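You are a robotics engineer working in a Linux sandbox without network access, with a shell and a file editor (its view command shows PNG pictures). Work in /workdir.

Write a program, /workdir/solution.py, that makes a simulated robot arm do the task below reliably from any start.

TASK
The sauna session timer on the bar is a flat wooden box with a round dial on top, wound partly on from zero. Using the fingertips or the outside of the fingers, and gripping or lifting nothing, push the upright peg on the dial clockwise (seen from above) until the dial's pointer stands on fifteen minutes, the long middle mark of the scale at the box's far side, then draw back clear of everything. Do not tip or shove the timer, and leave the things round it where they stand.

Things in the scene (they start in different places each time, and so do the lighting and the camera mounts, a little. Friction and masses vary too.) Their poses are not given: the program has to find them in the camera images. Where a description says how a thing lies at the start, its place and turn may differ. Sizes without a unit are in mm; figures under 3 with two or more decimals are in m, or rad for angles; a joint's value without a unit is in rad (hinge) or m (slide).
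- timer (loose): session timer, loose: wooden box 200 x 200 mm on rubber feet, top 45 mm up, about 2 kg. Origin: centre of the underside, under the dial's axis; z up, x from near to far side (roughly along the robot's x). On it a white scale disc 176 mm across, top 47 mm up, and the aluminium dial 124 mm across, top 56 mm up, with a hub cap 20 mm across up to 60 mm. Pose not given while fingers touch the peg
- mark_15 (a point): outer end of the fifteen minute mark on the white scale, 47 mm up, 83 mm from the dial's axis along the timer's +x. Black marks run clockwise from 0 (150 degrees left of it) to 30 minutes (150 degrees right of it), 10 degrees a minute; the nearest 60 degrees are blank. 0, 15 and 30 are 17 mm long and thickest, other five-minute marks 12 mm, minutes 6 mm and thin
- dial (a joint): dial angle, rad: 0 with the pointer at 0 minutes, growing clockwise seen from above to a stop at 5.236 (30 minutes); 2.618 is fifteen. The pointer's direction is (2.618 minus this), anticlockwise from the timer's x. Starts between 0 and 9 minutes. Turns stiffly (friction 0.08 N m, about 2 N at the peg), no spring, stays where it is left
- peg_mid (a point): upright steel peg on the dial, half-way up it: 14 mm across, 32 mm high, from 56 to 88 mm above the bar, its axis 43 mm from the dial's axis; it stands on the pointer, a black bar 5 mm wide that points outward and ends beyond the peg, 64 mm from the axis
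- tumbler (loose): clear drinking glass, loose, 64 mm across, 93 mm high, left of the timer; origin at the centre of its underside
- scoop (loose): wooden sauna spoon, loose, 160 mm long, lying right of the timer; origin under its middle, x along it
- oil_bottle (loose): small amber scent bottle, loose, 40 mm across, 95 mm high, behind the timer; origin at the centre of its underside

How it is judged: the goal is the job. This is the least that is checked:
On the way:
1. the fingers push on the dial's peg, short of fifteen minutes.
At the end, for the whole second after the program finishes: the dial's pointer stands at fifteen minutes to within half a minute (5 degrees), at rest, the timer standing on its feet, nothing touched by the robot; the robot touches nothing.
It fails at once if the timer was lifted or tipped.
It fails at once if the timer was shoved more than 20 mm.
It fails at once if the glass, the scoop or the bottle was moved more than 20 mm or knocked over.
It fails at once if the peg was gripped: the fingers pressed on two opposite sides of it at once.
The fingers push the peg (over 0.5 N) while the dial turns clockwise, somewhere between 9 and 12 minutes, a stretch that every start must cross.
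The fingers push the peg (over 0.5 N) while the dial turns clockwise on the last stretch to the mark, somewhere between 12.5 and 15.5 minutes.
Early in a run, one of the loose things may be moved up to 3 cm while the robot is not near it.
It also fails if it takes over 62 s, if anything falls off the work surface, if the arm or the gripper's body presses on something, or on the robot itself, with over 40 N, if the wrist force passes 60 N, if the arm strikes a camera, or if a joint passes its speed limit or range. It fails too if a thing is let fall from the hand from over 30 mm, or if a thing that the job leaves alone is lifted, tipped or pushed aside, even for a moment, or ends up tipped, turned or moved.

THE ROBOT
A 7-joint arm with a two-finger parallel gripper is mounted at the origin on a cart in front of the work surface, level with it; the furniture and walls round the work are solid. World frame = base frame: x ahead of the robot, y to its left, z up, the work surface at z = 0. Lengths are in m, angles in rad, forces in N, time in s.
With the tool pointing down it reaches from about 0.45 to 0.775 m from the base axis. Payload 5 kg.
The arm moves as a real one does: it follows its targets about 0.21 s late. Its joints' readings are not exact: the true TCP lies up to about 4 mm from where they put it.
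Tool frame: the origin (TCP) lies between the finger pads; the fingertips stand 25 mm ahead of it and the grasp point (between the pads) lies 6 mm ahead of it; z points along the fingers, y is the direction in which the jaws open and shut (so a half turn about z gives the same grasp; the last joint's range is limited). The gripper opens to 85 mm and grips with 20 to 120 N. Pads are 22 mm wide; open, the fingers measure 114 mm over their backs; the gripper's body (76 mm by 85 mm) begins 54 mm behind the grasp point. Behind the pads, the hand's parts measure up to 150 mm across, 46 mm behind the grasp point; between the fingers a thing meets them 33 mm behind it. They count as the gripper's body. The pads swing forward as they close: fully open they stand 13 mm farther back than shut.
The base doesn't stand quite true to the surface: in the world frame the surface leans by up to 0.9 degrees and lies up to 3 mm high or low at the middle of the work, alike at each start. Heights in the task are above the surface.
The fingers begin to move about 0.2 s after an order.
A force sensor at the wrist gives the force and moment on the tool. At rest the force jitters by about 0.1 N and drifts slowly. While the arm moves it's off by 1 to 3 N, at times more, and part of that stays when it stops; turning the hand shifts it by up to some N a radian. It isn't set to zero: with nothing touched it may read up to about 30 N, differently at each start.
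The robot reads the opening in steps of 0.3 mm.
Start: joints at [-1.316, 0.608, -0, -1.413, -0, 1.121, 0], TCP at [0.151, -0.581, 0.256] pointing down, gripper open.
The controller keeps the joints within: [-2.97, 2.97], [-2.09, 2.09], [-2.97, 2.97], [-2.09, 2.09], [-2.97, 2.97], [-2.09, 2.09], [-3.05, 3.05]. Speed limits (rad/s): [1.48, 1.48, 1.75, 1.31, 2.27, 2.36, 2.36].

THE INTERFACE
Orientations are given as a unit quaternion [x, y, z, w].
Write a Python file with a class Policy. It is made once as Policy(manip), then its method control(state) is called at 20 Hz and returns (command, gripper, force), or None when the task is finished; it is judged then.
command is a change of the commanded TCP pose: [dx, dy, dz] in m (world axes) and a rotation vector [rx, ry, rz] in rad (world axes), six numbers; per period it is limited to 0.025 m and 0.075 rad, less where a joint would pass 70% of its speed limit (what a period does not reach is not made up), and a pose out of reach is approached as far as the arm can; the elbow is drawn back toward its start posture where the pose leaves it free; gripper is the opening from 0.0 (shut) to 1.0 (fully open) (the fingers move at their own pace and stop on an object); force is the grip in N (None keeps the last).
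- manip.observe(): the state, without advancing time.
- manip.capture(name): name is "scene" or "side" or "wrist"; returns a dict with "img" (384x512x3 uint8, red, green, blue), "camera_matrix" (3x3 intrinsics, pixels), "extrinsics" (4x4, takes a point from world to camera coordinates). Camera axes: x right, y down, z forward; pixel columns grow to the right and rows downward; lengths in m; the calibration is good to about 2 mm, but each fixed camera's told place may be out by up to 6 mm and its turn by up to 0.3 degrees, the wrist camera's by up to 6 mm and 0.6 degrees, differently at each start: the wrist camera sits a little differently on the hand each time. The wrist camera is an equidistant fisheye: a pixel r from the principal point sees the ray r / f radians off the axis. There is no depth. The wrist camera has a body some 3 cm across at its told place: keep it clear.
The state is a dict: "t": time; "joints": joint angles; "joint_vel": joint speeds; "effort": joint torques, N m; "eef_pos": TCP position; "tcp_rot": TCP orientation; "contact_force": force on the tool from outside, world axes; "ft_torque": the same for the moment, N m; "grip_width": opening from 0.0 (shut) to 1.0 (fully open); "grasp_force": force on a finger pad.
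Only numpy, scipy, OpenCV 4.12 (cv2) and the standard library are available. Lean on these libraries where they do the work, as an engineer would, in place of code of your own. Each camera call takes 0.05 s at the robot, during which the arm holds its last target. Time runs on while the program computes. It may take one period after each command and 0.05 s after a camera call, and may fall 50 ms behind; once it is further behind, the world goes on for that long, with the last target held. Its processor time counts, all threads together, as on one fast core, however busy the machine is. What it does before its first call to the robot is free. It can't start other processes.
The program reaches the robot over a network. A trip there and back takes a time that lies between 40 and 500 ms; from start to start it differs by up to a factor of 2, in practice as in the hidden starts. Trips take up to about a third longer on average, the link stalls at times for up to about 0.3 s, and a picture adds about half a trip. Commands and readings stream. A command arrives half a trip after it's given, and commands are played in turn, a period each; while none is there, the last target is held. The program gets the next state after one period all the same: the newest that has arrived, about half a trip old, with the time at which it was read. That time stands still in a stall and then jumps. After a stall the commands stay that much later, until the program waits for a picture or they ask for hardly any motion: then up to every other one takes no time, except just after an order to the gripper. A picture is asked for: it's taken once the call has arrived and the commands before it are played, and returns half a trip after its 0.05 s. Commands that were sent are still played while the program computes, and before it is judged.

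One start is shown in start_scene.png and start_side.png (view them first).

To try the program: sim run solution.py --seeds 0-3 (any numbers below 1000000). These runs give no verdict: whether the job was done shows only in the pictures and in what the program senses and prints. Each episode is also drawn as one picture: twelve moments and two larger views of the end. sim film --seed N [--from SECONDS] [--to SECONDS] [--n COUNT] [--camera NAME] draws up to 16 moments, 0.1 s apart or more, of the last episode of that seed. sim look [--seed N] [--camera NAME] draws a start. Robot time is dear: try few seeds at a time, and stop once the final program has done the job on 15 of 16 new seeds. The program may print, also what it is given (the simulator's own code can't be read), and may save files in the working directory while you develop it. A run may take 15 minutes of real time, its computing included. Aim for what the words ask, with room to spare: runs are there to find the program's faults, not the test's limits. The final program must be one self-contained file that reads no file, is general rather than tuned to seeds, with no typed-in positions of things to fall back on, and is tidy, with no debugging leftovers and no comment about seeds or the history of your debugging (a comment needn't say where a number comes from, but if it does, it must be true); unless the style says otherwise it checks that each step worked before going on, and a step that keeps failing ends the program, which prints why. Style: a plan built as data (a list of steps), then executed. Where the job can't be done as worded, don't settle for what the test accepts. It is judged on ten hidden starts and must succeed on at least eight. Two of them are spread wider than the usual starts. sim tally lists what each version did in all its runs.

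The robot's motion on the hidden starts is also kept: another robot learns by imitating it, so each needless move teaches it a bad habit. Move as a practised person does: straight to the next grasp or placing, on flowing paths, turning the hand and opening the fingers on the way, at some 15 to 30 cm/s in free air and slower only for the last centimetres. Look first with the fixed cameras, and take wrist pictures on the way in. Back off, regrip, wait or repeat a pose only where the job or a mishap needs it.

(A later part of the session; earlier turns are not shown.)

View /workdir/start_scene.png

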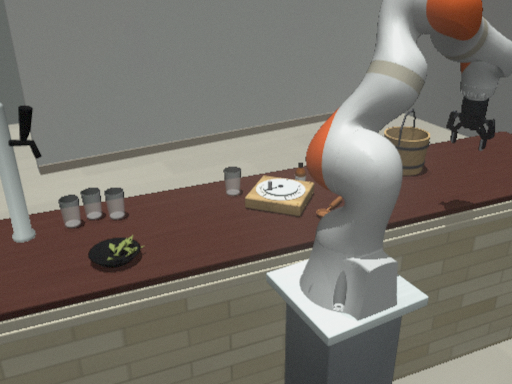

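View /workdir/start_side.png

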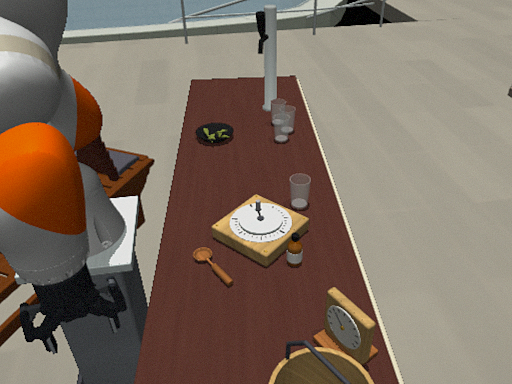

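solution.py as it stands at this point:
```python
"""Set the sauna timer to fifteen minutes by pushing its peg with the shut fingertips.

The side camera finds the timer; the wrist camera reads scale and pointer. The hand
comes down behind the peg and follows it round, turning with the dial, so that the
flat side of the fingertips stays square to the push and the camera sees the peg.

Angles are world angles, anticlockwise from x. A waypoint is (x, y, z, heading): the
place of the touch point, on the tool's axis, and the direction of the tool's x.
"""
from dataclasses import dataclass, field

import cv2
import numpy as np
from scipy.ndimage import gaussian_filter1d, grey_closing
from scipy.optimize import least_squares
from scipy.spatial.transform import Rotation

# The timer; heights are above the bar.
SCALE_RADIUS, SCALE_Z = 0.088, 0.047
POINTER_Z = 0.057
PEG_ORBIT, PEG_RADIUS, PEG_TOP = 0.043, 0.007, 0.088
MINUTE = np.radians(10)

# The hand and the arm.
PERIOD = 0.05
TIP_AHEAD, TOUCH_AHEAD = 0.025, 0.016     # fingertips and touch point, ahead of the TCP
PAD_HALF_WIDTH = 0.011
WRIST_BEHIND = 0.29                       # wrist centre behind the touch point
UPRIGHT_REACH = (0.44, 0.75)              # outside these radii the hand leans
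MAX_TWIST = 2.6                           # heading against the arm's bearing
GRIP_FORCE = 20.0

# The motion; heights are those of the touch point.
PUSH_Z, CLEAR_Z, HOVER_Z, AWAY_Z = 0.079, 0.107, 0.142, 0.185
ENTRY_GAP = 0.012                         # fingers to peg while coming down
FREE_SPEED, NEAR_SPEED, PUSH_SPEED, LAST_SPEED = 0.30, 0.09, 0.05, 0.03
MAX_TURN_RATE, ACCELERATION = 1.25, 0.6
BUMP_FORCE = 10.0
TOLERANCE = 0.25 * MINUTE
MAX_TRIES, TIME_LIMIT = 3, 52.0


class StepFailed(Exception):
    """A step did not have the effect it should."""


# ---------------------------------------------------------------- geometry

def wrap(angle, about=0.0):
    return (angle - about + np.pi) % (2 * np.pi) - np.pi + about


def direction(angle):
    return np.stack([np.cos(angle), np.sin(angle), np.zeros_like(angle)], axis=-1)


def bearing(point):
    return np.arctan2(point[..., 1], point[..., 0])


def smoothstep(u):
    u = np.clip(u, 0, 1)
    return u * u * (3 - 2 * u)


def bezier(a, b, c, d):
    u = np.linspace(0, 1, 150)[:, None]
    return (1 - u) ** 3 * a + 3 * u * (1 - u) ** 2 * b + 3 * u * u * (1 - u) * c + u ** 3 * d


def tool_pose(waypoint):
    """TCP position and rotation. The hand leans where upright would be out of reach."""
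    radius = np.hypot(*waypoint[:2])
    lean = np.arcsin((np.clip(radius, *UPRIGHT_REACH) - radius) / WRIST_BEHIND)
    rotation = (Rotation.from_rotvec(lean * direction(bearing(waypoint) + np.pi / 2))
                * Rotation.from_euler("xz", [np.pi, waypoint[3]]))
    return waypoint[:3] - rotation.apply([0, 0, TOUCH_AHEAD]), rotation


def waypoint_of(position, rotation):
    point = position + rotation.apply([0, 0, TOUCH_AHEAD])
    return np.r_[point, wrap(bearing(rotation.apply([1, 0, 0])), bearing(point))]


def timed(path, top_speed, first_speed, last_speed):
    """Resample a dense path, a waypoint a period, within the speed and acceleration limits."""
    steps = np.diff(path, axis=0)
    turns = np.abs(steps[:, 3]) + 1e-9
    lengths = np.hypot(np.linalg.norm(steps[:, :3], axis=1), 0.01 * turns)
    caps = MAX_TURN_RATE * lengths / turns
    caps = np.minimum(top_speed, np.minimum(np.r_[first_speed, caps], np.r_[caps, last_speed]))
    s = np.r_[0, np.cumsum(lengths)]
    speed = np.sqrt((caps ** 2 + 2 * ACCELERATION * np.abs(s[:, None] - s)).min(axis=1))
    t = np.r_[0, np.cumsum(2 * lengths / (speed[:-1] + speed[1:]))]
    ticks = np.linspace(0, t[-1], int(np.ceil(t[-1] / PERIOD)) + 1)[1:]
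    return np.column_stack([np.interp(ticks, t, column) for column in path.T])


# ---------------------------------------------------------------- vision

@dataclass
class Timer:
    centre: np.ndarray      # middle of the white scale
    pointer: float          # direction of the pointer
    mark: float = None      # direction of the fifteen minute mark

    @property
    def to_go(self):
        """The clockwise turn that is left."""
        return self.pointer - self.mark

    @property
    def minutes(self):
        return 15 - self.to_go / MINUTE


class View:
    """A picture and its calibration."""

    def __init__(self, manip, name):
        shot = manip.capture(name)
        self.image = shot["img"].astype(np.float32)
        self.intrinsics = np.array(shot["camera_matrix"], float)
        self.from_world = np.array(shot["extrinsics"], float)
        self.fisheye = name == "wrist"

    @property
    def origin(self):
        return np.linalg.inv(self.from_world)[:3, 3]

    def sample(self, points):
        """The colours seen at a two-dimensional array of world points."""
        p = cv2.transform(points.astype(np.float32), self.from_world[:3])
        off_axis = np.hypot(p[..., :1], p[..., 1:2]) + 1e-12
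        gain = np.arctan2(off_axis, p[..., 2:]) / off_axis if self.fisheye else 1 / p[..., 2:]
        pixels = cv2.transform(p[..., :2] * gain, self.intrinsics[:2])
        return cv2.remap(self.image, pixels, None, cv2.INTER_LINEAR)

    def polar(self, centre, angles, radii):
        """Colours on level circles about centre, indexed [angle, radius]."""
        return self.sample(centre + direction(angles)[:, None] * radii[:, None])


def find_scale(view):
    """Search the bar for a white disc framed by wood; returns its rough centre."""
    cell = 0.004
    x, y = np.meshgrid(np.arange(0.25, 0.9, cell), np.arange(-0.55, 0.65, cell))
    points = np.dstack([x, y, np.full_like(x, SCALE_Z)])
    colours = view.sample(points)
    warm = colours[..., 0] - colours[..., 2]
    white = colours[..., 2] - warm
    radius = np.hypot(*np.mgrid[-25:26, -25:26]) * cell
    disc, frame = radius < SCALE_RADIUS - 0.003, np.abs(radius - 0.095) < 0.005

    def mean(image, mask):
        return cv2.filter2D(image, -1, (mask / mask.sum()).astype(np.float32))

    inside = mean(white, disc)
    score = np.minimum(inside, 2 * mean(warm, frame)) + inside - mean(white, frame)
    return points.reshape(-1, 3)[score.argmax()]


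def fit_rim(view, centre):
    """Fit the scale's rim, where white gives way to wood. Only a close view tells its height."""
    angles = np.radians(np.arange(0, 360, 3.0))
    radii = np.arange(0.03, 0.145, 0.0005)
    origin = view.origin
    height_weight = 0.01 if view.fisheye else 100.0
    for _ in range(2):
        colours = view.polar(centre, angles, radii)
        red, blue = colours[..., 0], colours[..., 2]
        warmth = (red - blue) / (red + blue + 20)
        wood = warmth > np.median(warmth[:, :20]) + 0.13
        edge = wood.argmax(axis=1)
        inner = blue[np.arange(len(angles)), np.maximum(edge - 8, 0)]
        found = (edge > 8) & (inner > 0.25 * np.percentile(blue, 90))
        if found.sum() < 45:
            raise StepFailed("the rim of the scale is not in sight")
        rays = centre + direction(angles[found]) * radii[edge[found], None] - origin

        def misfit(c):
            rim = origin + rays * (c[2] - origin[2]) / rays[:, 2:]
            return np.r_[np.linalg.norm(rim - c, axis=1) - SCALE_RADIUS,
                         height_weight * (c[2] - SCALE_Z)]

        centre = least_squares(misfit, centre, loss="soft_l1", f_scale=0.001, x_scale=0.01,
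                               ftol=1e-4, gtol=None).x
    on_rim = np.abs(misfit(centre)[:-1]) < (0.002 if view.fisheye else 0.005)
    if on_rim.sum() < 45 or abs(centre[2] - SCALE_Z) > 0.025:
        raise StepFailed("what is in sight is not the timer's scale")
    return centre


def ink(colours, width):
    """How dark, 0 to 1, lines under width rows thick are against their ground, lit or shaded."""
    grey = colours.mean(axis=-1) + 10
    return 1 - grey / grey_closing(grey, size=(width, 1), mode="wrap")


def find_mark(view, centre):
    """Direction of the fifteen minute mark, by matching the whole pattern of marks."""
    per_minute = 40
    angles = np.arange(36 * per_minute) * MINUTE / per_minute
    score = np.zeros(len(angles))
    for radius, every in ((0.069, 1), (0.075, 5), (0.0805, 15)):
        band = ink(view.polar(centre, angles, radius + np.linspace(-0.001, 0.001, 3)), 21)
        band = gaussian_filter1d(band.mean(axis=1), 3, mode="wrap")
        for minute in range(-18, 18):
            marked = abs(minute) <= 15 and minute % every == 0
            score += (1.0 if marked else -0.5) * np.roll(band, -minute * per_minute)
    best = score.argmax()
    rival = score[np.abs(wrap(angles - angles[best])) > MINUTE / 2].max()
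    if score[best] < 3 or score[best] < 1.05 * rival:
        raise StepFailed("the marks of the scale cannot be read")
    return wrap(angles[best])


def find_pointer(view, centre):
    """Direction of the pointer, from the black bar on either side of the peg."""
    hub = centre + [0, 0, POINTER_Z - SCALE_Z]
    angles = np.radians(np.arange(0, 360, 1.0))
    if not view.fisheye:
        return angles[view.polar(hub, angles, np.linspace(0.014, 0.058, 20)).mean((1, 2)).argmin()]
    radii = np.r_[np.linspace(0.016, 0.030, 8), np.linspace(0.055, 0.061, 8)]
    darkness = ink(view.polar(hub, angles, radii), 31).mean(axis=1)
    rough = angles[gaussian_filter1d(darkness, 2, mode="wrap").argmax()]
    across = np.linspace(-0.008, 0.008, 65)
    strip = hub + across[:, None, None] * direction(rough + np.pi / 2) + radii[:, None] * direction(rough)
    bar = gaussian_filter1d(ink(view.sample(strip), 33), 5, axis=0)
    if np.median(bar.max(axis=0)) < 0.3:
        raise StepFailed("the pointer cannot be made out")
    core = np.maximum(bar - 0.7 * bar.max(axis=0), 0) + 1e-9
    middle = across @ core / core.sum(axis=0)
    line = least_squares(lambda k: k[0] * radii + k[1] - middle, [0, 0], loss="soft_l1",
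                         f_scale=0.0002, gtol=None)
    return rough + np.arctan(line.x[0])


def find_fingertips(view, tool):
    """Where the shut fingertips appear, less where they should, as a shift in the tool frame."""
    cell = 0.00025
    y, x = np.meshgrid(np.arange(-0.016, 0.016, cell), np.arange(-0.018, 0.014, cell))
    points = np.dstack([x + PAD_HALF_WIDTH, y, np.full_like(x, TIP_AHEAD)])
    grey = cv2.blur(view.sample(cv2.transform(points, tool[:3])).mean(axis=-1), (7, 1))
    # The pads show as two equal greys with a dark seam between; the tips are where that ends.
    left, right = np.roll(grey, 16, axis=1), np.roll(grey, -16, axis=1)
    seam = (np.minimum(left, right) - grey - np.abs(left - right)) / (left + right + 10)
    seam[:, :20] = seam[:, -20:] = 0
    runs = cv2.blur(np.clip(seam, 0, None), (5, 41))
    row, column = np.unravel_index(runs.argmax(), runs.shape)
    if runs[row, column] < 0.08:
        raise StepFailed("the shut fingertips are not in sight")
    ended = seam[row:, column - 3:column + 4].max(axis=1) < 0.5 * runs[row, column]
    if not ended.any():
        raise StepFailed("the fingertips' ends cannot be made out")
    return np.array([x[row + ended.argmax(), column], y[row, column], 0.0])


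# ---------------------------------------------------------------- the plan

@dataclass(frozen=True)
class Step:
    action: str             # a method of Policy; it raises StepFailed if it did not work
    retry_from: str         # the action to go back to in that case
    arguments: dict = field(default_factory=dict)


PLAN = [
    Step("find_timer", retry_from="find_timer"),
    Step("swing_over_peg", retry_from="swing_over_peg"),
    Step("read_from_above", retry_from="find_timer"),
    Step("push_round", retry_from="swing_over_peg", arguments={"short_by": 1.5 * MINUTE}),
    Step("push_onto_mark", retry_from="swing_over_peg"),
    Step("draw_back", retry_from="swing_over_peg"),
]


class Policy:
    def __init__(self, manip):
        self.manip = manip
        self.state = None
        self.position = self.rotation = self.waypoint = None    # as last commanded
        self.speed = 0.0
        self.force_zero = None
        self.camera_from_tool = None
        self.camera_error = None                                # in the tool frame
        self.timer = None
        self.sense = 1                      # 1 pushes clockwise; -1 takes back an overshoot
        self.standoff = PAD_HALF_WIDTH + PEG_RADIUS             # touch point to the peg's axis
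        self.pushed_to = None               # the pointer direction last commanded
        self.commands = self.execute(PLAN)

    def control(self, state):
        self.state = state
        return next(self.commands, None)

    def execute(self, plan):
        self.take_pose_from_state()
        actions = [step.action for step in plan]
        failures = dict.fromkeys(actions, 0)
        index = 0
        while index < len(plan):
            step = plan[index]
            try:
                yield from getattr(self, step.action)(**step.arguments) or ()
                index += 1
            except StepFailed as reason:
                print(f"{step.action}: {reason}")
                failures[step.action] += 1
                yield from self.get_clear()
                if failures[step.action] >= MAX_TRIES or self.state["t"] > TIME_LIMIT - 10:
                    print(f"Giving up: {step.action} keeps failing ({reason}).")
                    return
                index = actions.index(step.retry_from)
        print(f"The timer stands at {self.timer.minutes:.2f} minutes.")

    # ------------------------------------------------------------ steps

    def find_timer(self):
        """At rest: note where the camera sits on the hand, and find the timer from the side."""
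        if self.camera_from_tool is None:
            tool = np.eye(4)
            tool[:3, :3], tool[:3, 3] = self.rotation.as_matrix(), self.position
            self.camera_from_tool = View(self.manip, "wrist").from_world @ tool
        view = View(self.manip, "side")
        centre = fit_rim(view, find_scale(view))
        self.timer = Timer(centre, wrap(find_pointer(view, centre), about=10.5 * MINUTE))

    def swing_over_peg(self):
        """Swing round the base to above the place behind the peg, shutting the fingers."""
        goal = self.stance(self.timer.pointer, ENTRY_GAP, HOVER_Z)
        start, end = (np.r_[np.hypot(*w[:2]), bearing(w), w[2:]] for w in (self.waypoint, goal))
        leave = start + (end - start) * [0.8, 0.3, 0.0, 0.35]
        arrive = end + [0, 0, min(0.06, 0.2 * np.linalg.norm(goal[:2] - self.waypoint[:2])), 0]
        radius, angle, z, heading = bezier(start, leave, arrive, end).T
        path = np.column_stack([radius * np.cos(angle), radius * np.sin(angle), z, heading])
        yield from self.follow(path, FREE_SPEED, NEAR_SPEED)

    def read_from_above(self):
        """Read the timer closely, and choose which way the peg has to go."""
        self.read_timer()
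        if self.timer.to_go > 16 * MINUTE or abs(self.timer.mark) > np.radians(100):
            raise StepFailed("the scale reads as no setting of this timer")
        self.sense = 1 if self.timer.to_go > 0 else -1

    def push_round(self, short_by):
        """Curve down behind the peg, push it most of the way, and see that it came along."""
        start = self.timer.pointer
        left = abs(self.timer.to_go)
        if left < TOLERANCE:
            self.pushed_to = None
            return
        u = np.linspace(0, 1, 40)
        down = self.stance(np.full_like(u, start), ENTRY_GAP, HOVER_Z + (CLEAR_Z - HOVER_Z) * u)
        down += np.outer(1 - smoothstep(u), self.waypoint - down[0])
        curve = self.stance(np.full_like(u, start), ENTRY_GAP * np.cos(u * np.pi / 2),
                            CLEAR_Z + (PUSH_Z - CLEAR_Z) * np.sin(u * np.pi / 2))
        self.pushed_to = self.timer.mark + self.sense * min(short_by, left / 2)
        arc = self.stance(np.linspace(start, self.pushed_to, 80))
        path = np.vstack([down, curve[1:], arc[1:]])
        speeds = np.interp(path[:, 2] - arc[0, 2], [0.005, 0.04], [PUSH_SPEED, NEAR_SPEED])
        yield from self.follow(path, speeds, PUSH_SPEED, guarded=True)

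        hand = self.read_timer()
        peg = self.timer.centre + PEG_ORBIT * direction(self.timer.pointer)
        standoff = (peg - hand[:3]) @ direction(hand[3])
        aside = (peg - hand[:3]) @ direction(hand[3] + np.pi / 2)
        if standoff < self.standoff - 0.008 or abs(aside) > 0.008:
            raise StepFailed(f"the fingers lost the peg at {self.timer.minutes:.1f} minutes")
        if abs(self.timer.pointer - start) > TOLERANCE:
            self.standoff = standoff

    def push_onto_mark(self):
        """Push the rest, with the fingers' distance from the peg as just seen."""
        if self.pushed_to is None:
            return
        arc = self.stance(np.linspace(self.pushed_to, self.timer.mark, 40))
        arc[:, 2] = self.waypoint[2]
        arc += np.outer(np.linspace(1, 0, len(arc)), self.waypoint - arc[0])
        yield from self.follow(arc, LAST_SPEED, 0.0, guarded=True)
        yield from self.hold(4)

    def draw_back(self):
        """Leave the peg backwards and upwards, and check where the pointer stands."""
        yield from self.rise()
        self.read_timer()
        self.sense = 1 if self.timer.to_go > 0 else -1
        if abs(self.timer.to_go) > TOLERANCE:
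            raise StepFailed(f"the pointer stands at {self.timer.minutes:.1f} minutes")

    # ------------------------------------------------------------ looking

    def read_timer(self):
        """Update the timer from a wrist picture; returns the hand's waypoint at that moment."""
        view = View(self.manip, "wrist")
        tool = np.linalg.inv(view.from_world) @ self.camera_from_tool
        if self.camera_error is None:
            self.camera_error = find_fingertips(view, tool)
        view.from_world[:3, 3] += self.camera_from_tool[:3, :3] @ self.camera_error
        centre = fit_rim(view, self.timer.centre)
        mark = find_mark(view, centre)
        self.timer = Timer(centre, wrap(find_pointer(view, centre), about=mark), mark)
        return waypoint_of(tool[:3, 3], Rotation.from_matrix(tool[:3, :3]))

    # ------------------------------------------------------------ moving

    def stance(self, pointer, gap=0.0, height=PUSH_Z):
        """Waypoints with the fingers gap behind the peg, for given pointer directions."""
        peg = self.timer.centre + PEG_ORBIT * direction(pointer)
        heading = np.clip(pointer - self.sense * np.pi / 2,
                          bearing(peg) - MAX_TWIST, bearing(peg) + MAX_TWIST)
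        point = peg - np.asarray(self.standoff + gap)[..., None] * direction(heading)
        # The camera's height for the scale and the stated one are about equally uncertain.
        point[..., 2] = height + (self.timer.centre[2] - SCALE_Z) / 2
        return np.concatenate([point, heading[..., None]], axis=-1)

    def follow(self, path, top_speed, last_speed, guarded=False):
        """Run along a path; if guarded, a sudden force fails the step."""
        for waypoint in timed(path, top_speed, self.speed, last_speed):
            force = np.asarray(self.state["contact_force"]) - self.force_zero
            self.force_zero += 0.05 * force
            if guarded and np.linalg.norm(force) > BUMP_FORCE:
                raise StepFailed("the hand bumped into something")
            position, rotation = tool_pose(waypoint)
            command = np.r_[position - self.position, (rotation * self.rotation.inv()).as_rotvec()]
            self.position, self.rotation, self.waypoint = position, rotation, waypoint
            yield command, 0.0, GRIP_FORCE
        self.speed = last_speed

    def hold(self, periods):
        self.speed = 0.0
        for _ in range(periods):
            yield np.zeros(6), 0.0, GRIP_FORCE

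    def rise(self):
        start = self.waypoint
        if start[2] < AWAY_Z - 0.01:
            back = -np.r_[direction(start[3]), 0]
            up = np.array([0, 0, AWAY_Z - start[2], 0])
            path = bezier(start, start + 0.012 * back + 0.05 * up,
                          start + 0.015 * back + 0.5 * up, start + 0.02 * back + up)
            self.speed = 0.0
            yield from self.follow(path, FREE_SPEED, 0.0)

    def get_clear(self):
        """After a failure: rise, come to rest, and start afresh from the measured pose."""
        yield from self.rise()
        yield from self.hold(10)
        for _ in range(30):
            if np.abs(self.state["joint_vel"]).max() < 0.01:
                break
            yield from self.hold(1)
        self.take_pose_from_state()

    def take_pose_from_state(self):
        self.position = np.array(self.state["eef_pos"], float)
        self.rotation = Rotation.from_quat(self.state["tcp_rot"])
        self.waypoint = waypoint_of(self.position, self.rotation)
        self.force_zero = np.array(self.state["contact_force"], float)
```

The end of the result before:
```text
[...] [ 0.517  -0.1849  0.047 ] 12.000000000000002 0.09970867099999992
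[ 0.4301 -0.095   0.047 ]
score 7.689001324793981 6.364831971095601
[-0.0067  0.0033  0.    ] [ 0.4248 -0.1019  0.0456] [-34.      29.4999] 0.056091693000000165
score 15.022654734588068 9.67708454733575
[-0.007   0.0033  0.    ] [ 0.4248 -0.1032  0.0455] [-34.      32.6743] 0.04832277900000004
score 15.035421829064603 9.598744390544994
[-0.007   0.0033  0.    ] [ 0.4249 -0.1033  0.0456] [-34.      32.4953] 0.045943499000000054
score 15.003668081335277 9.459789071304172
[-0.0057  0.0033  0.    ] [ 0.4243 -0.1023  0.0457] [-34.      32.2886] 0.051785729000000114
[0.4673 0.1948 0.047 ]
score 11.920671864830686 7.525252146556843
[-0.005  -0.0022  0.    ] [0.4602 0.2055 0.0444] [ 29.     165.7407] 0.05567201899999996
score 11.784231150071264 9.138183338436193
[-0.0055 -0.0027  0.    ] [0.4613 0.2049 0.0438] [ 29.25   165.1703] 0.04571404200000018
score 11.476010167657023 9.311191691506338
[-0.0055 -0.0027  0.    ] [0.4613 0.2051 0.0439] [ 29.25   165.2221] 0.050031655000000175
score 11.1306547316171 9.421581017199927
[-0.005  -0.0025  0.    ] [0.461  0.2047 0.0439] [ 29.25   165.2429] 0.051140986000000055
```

```bash
cd /workdir; cat solution.py hook.py > dev.py; sim run dev.py --seeds 1-3
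```

```text
seed 1: ran (9.97 s)
  peaks (forces smoothed over 0.04 s; joint_speed as a share of its limit): {'wrist_N': 4.5, 'joint_speed': 0.37}
  printed:
    side [467.3 194.7  47. ] 164
    t=3.61 C=[460.7 205.1  43.6] mark=29.3 min=1.43 standoff=54.4 aside=30.7 z=162 cam=[-5.5 -2.5]
    t=6.78 C=[463.9 201.6  44.9] mark=29.3 min=11.95 standoff=20.2 aside=-1.0 z=77 cam=[-5.5 -2.5]
    t=8.54 C=[463.2 200.6  44.6] mark=29.0 min=14.89 standoff=38.8 aside=-1.5 z=170 cam=[-5.5 -2.5]
    The timer stands at 14.89 minutes.
    maxq [1.32 0.76 0.5  1.97 0.35 1.12 1.44] 467_195
seed 2: ran (7.82 s)
  peaks (forces smoothed over 0.04 s; joint_speed as a share of its limit): {'wrist_N': 3.65, 'joint_speed': 0.38}
  printed:
    side [430.2 -95.1  47. ] 33
    t=2.76 C=[ 424.4 -102.2   45.1] mark=-34.0 min=8.34 standoff=13.4 aside=4.9 z=164 cam=[-6.7  3.3]
    t=4.72 C=[ 424.1 -103.6   45.6] mark=-34.2 min=12.36 standoff=20.2 aside=0.3 z=78 cam=[-6.7  3.3]
    t=6.39 C=[ 422.6 -103.2   45.7] mark=-34.0 min=14.90 standoff=38.7 aside=-1.8 z=170 cam=[-6.7  3.3]
    The timer stands at 14.90 minutes.
    maxq [1.32 0.65 0.18 1.98 0.15 1.12 1.89] 430_-95
seed 3: ran (8.62 s)
  peaks (forces smoothed over 0.04 s; joint_speed as a share of its limit): {'wrist_N': 4.88, 'joint_speed': 0.38}
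  printed:
    side [ 441.2 -211.3   47. ] 137
    t=2.39 C=[ 434.2 -202.4   47.8] mark=13.2 min=2.64 standoff=47.8 aside=24.6 z=166 cam=[-3.   3.3]
    t=5.33 C=[ 437.8 -207.5   48.9] mark=13.2 min=11.69 standoff=20.1 aside=-0.6 z=79 cam=[-3.   3.3]
    t=7.16 C=[ 437.1 -208.9   48.9] mark=13.2 min=14.80 standoff=38.3 aside=-1.5 z=170 cam=[-3.   3.3]
    The timer stands at 14.80 minutes.
    maxq [1.32 0.69 0.42 2.01 0.29 1.12 1.05] 441_-211
seed 1 drawn, picture: /workdir/pics/film_9_1.png
seed 2 drawn, picture: /workdir/pics/film_9_2.png
seed 3 drawn, picture: /workdir/pics/film_9_3.png
3 run
```

View /workdir/pics/film_9_1.png

```bash
cd /workdir; cat > t5.py <<'E'
import pickle,glob,sys,cv2,numpy as np
np.set_printoptions(precision=1,suppress=True,linewidth=170)
rows=[]
for tag in sys.argv[1:]:
    log,pics=pickle.load(open(f'data/r_{tag}.pkl','rb'))
    rows.append(np.hstack([c['img'][...,::-1] for n,c in pics if n=='wrist'][-3:]))
log,pics=pickle.load(open(f'data/r_{sys.argv[1]}.pkl','rb'))
for a,b in zip(log[:-2:2],log[2::2]):
    dt=b[0]['t']-a[0]['t']
    print(f"{b[0]['t']:.2f} v={np.linalg.norm(b[0]['eef_pos']-a[0]['eef_pos'])/max(dt,1e-3)*100:.1f}",b[0]['eef_pos']*1e3,b[0]['contact_force']-log[0][0]['contact_force'])
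cv2.imwrite('pics/m.png',np.vstack(rows))
E
python t5.py 467_195 430_-95 441_-211
```

View /workdir/pics/m.png

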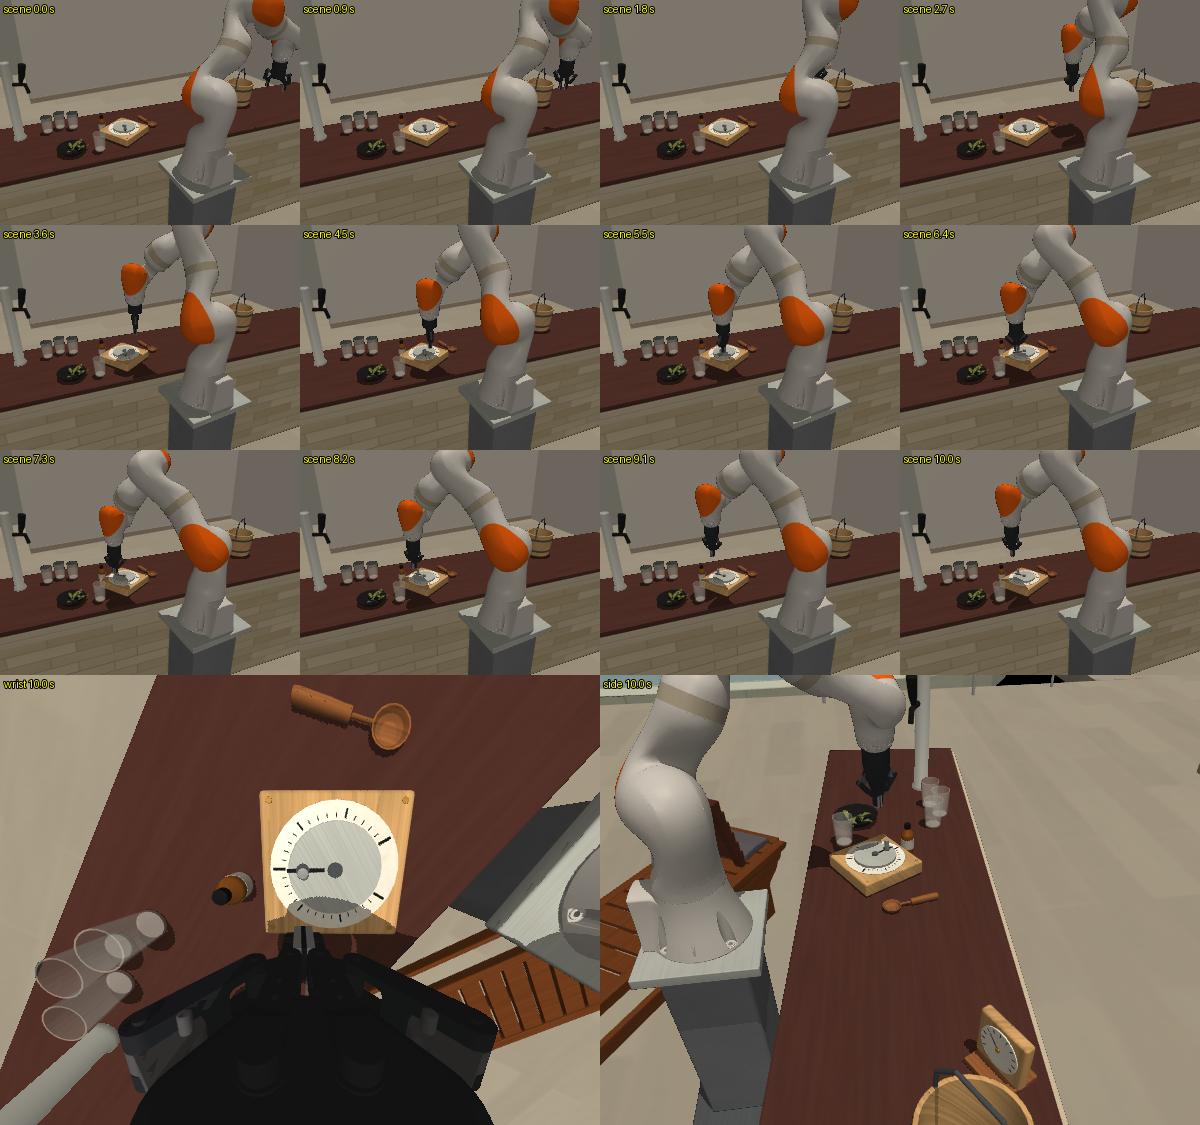

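```text
0.31 v=0.0 [ 151.2 -580.6  256.3] [-0.1  0.   0. ]
0.41 v=0.9 [ 152.  -580.1  256.3] [-0.4 -0.1  0.4]
0.51 v=2.9 [ 154.3 -578.4  256.3] [-0.9  0.3  0.8]
0.61 v=6.9 [ 160.  -574.4  256.3] [-0.9  0.2 -0.4]
0.71 v=12.2 [ 169.9 -567.3  256.2] [-0.8 -0.4 -1.7]
0.81 v=17.9 [ 184.4 -556.9  256.1] [-0.7 -0.9  0.4]
0.91 v=23.3 [ 203.1 -542.9  255.8] [-0.8  1.  -1.2]
1.01 v=26.9 [ 224.3 -526.2  255.4] [-0.7 -0.8  1. ]
1.11 v=28.6 [ 246.2 -507.9  254.8] [-1.   0.7 -0.8]
1.21 v=29.3 [ 267.9 -488.3  254.1] [ 0.8  0.9 -1.9]
1.31 v=29.5 [ 289.2 -467.8  253.2] [-0.3  1.2  2.2]
1.41 v=29.6 [ 309.7 -446.4  252.3] [ 2.1  1.3 -0.3]
1.51 v=29.7 [ 329.3 -424.1  251.2] [0.5 1.2 0.4]
1.61 v=29.7 [ 347.9 -401.   249.9] [-0.7  4.6 -1.9]
1.71 v=29.7 [ 365.5 -377.1  248.6] [-0.3  0.4 -1.1]
1.81 v=29.7 [ 382.  -352.5  247.1] [0.1 3.  1.7]
1.91 v=29.7 [ 397.3 -327.   245.5] [1.8 2.6 1.5]
2.01 v=29.7 [ 411.3 -300.9  243.7] [ 1.   1.3 -0.6]
2.11 v=29.7 [ 424.  -274.1  241.9] [-0.1  2.5 -0.3]
2.21 v=29.7 [ 435.3 -246.7  239.8] [ 2.4  4.4 -1. ]
2.31 v=29.7 [ 445.1 -218.8  237.7] [2.7 2.1 1.5]
2.41 v=29.7 [ 453.5 -190.4  235.3] [1.2 1.  1.2]
2.51 v=29.7 [ 460.4 -161.6  232.8] [0.5 4.1 1.3]
2.61 v=29.7 [ 465.6 -132.5  230.1] [0.4 2.9 2.3]
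2.71 v=29.7 [ 469.3 -103.2  227.2] [1.  0.1 0.9]
2.81 v=29.7 [471.4 -73.7 224. ] [-0.2  2.2  1.9]
2.91 v=29.7 [471.8 -44.2 220.6] [-0.1  2.1 -0.3]
3.01 v=29.7 [470.5 -14.8 216.8] [-1.5  3.2 -0.3]
3.11 v=29.7 [467.6  14.5 212.7] [ 1.   1.4 -0.3]
3.21 v=29.7 [463.   43.4 208. ] [ 1.7  2.5 -3.1]
3.31 v=29.7 [456.8  72.  202.7] [-0.8  4.5 -0.3]
3.41 v=29.6 [449.1  99.8 196.5] [1.  2.9 0.6]
3.51 v=28.2 [440.4 125.7 189.3] [-3.   3.9  1. ]
3.61 v=24.6 [431.9 147.2 181.2] [-1.   4.5 -2. ]
3.83 v=15.0 [420.5 172.3 163.7] [-1.3  3.7 -1.1]
3.92 v=6.5 [418.7 175.8 158.6] [-2.1  3.3 -0.7]
4.03 v=7.2 [417.3 178.3 152. ] [-2.3  3.5 -0.3]
4.12 v=8.1 [415.7 180.9 144.5] [-1.2  2.8  0.3]
4.22 v=8.5 [413.9 183.6 136.7] [-0.9  2.8 -0.6]
4.33 v=8.2 [412.6 185.7 128.8] [-1.1  3.2  0.1]
4.42 v=7.6 [412.  186.9 121.3] [-1.3  2.2  0.8]
4.53 v=7.0 [411.8 187.9 114.4] [0.  3.5 0.2]
4.62 v=6.3 [412.  189.1 108.2] [-0.1  2.8  0.1]
4.72 v=5.6 [412.4 190.9 102.9] [-0.9  2.8  0.3]
4.83 v=5.1 [413.  193.4  98.5] [-1.   3.3 -0.5]
4.92 v=4.5 [413.6 196.8  95.6] [-1.4  3.  -0.9]
5.03 v=4.3 [413.8 200.8  94.2] [-1.9  0.2  2.3]
5.12 v=4.6 [414.  205.4  93.6] [-1.1  0.2  2.6]
5.22 v=4.7 [414.5 210.   93.3] [-1.1  2.   2.4]
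5.33 v=4.7 [415.3 214.7  93.2] [-2.5  0.5  2.8]
5.42 v=4.8 [416.6 219.3  93.2] [-1.1  0.2  0.6]
5.53 v=4.8 [418.4 223.7  93.2] [-0.1  0.3  2.4]
5.62 v=4.8 [420.5 228.   93.1] [-1.4  1.   1.3]
5.72 v=4.8 [423.1 232.   93.1] [-1.1  0.7  0.2]
5.83 v=4.8 [426.1 235.7  93.1] [-1.6  0.7  0.3]
5.92 v=4.8 [429.5 239.1  93.1] [-2.1  1.3 -1. ]
6.03 v=4.8 [433.2 242.1  93.1] [-1.2  0.8  0.3]
6.12 v=4.8 [437.2 244.8  93.1] [-1.6  2.5 -0.4]
6.22 v=4.8 [441.4 247.1  93.1] [-2.3  3.9 -0.1]
6.33 v=4.8 [445.8 248.9  93.1] [-2.8  3.3 -2.1]
6.42 v=4.8 [450.5 250.3  93.1] [-0.6  5.4 -0.7]
6.53 v=4.8 [455.2 251.1  93.2] [-1.   4.5 -1.2]
6.62 v=4.8 [460.  251.5  93.2] [-0.5  5.1 -1.7]
6.72 v=4.8 [464.9 251.3  93.2] [-1.2  4.  -0.5]
6.94 v=4.6 [474.7 249.4  93.2] [ 0.2  5.6 -0.7]
7.04 v=2.6 [477.2 248.7  93.3] [ 0.9  5.  -1.6]
7.14 v=2.3 [479.4 247.9  93.3] [ 0.4  5.5 -1.2]
7.24 v=2.6 [481.7 246.7  93.3] [ 0.5  4.  -2.1]
7.34 v=2.7 [484.1 245.5  93.3] [-0.   4.1 -1.1]
7.44 v=2.8 [486.4 244.   93.3] [ 0.7  4.8 -0.5]
7.54 v=2.7 [488.7 242.5  93.3] [ 0.1  3.6 -0.7]
7.64 v=1.9 [490.3 241.4  93.3] [ 0.2  2.8 -0.4]
7.74 v=0.9 [491.  240.8  93.3] [0.4 2.4 0.3]
7.84 v=0.2 [491.1 240.8  93.5] [ 0.1  1.  -0.3]
7.94 v=2.4 [490.4 242.1  95.4] [ 1.  -0.2  0. ]
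8.04 v=6.5 [488.9 244.7 101.2] [-0.4  0.7 -1.7]
8.14 v=11.4 [487.4 247.7 112. ] [ 0.5  0.6 -0.6]
8.24 v=16.5 [486.  250.6 128.2] [-0.3  1.1 -1.6]
8.34 v=19.6 [484.8 253.2 147.6] [-0.  -0.4 -0.4]
8.44 v=18.6 [483.8 255.1 166.1] [0.1 0.6 0.2]
8.54 v=15.0 [483.1 256.4 181. ] [-0.   1.3  0. ]
```

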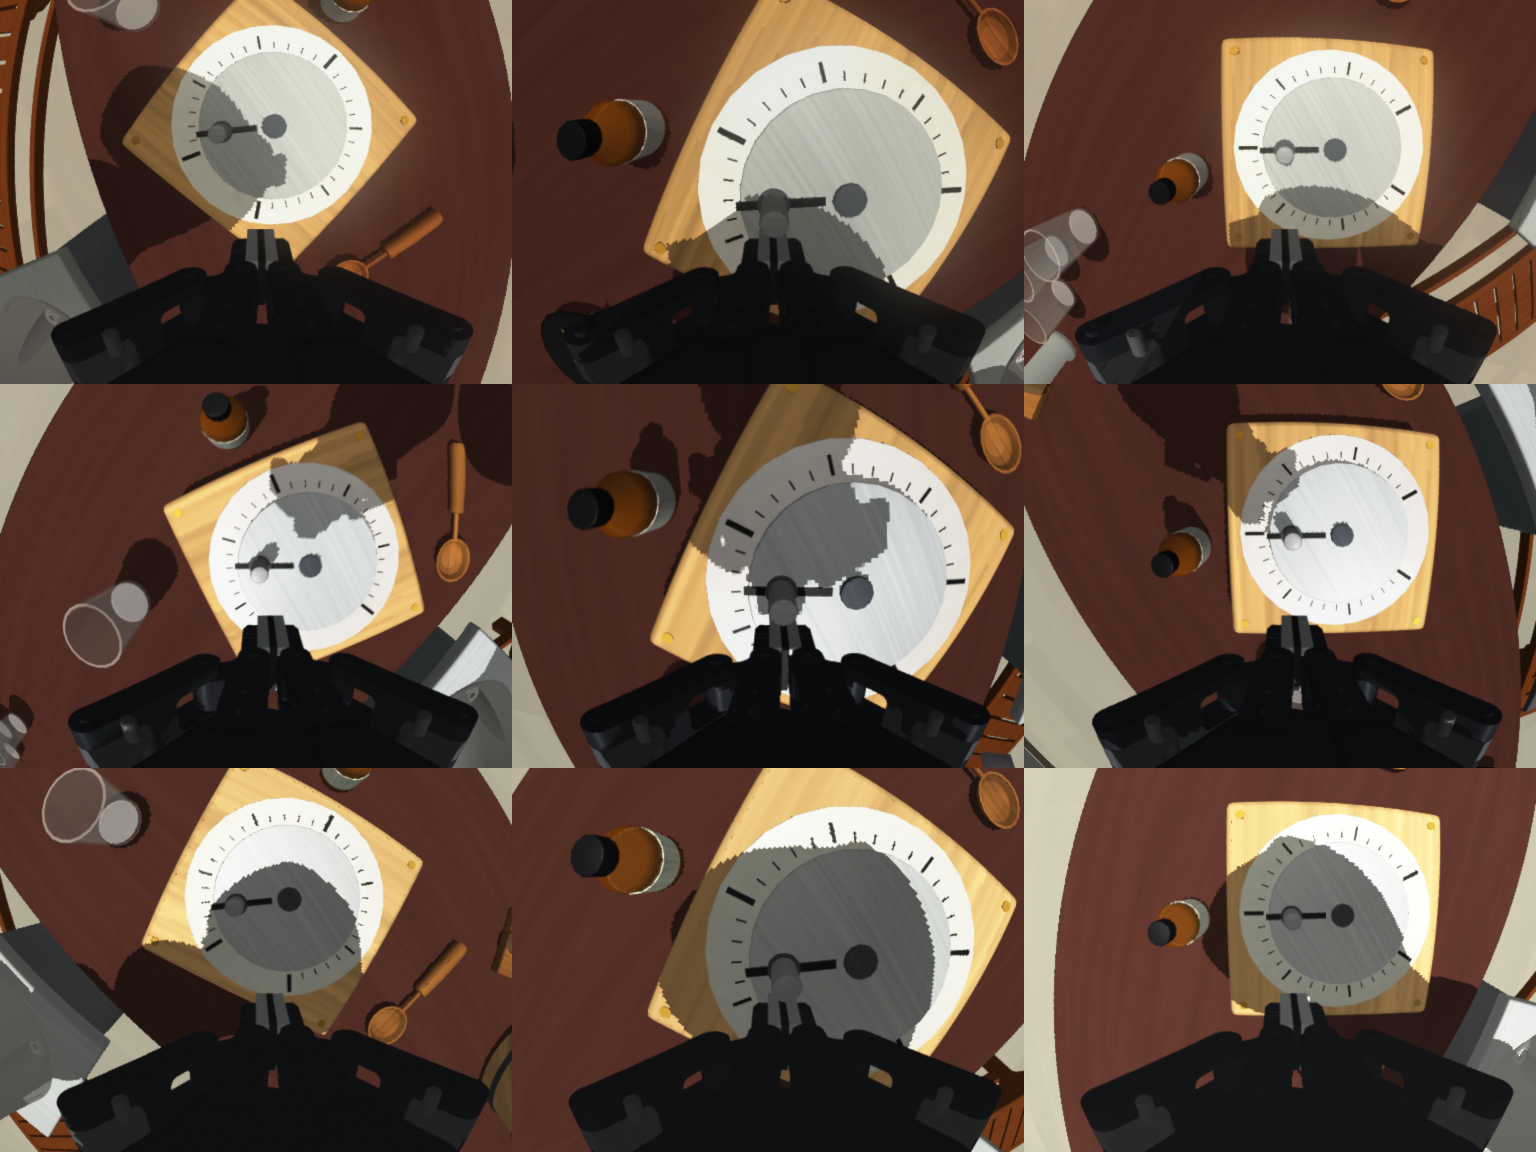

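```bash
cd /workdir; python - <<'E'
s=open('solution.py').read()
def rep(a,b):
    global s
    assert a in s,a
    s=s.replace(a,b)
rep("PAD_HALF_WIDTH = 0.011\n","PAD_HALF_WIDTH = 0.011\nSEAM_END = 0.0087                         # tool x at which the seam between the pads is seen to end\n")
rep("x + PAD_HALF_WIDTH, y","x + SEAM_END, y")
rep("np.arange(-0.018, 0.014, cell)","np.arange(-0.020, 0.012, cell)")
rep("0.079, 0.107, 0.142","0.077, 0.107, 0.142")
rep("ENTRY_GAP = 0.012                         # fingers to peg while coming down","HOVER_GAP, ENTRY_GAP = 0.025, 0.012       # fingers to peg: while looking, and coming down")
rep("self.stance(self.timer.pointer, ENTRY_GAP, HOVER_Z)","self.stance(self.timer.pointer, HOVER_GAP, HOVER_Z)")
rep("np.median(bar.max(axis=0)) < 0.3","np.percentile(bar.max(axis=0), 25) < 0.25")
rep("MAX_TRIES, TIME_LIMIT = 3, 52.0","MAX_TRIES, LAST_RETRY_TIME = 3, 42.0")
rep("TIME_LIMIT - 10","LAST_RETRY_TIME")
rep("for radius, every in ((0.069, 1), (0.075, 5), (0.0805, 15)):","for radius, every, weight in ((0.069, 1, 1), (0.075, 5, 1), (0.0805, 15, 3)):")
rep("band = gaussian_filter1d(band.mean","band = weight * gaussian_filter1d(band.mean")
rep('Step("push_round", retry_from="swing_over_peg"','Step("push_round", retry_from="find_timer"')
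rep("""        view = View(self.manip, "side")
""","""        self.camera_error, self.standoff = None, PAD_HALF_WIDTH + PEG_RADIUS
        view = View(self.manip, "side")
""")
rep("self.standoff = PAD_HALF_WIDTH + PEG_RADIUS             # touch","self.standoff = None                                    # touch")
open('solution.py','w').write(s)
E
cat > t6.py <<'E'
import pickle,glob,time,sys
s=open('solution.py').read()
s=s.replace("    if score[best] < 3","    print(f'   score {score[best]:.1f} ratio {score[best]/rival:.2f}',end='')\n    if score[best] < 3")
s=s.replace("    if np.percentile(bar","    print(f' bar {np.percentile(bar.max(axis=0), 25):.2f}',end='')\n    if np.percentile(bar")
s=s.replace("    if on_rim.sum()","    print(f' rim {on_rim.sum()}',end='')\n    if on_rim.sum()")
s=s.replace("    if runs[row","    print(f' seam {runs[row,column]:.2f}',end='')\n    if runs[row")
exec(s)
np.set_printoptions(precision=1,suppress=True,linewidth=170)
class M:
    def __init__(s,c):s.c=c
    def capture(s,n):return s.c
def T(st):
    t=np.eye(4);t[:3,:3]=Rotation.from_quat(st['tcp_rot']).as_matrix();t[:3,3]=st['eef_pos'];return t
for f in sorted(glob.glob('data/r_*')):
    log,pics=pickle.load(open(f,'rb'));cft=pics[0][1]['extrinsics']@T(log[0][0])
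    v=View(M(pics[1][1]),'side');C=fit_rim(v,find_scale(v));print('',f);e=None
    for n,c in pics[2:]:
        if n!='wrist':continue
        v=View(M(c),n);tool=np.linalg.inv(v.from_world)@cft
        try:
            if e is None:e=find_fingertips(v,tool)
            v.from_world[:3,3]+=cft[:3,:3]@e
            C=fit_rim(v,C);m,p=find_mark(v,C),find_pointer(v,C);print('',e*1e3,C*1e3,np.degrees([m,wrap(p-m)]))
        except StepFailed as x: print(x)
E
python t6.py
```

```text
 rim 120 data/r_430_-95.pkl
 seam 0.37 rim 105   score 13.3 ratio 1.24 bar 0.67 [-4.5  3.8  0. ] [ 423.6 -100.1   45. ] [-34.   66.6]
 rim 91   score 13.4 ratio 1.26 bar 0.45 [-4.5  3.8  0. ] [ 424.9 -101.4   45.6] [-34.2  26.4]
 rim 117   score 17.0 ratio 1.58 bar 0.69 [-4.5  3.8  0. ] [ 424.3 -101.6   45.7] [-34.   1.]
 rim 120 data/r_441_-211.pkl
 seam 0.36 rim 115   score 18.2 ratio 1.66 bar 0.69 [-0.7  3.5  0. ] [ 432.3 -203.7   47.7] [ 13.2 123.6]
 rim 91   score 15.4 ratio 1.28 bar 0.73 [-0.7  3.5  0. ] [ 436.6 -205.7   48.9] [13.2 33.1]
 rim 112   score 16.5 ratio 1.55 bar 0.69 [-0.7  3.5  0. ] [ 436.9 -206.6   48.9] [13.   2.2]
 rim 118 data/r_467_195.pkl
 seam 0.33 rim 120   score 16.2 ratio 1.66 bar 0.50 [-3.2 -2.2  0. ] [459.7 203.1  43.6] [ 29.3 135.7]
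 rim 92   score 13.5 ratio 1.31 bar 0.51 [-3.2 -2.2  0. ] [462.2 203.   44.9] [29.3 30.5]
 rim 116   score 15.7 ratio 1.58 bar 0.58 [-3.2 -2.2  0. ] [462.3 202.7  44.5] [29.   1.1]
```

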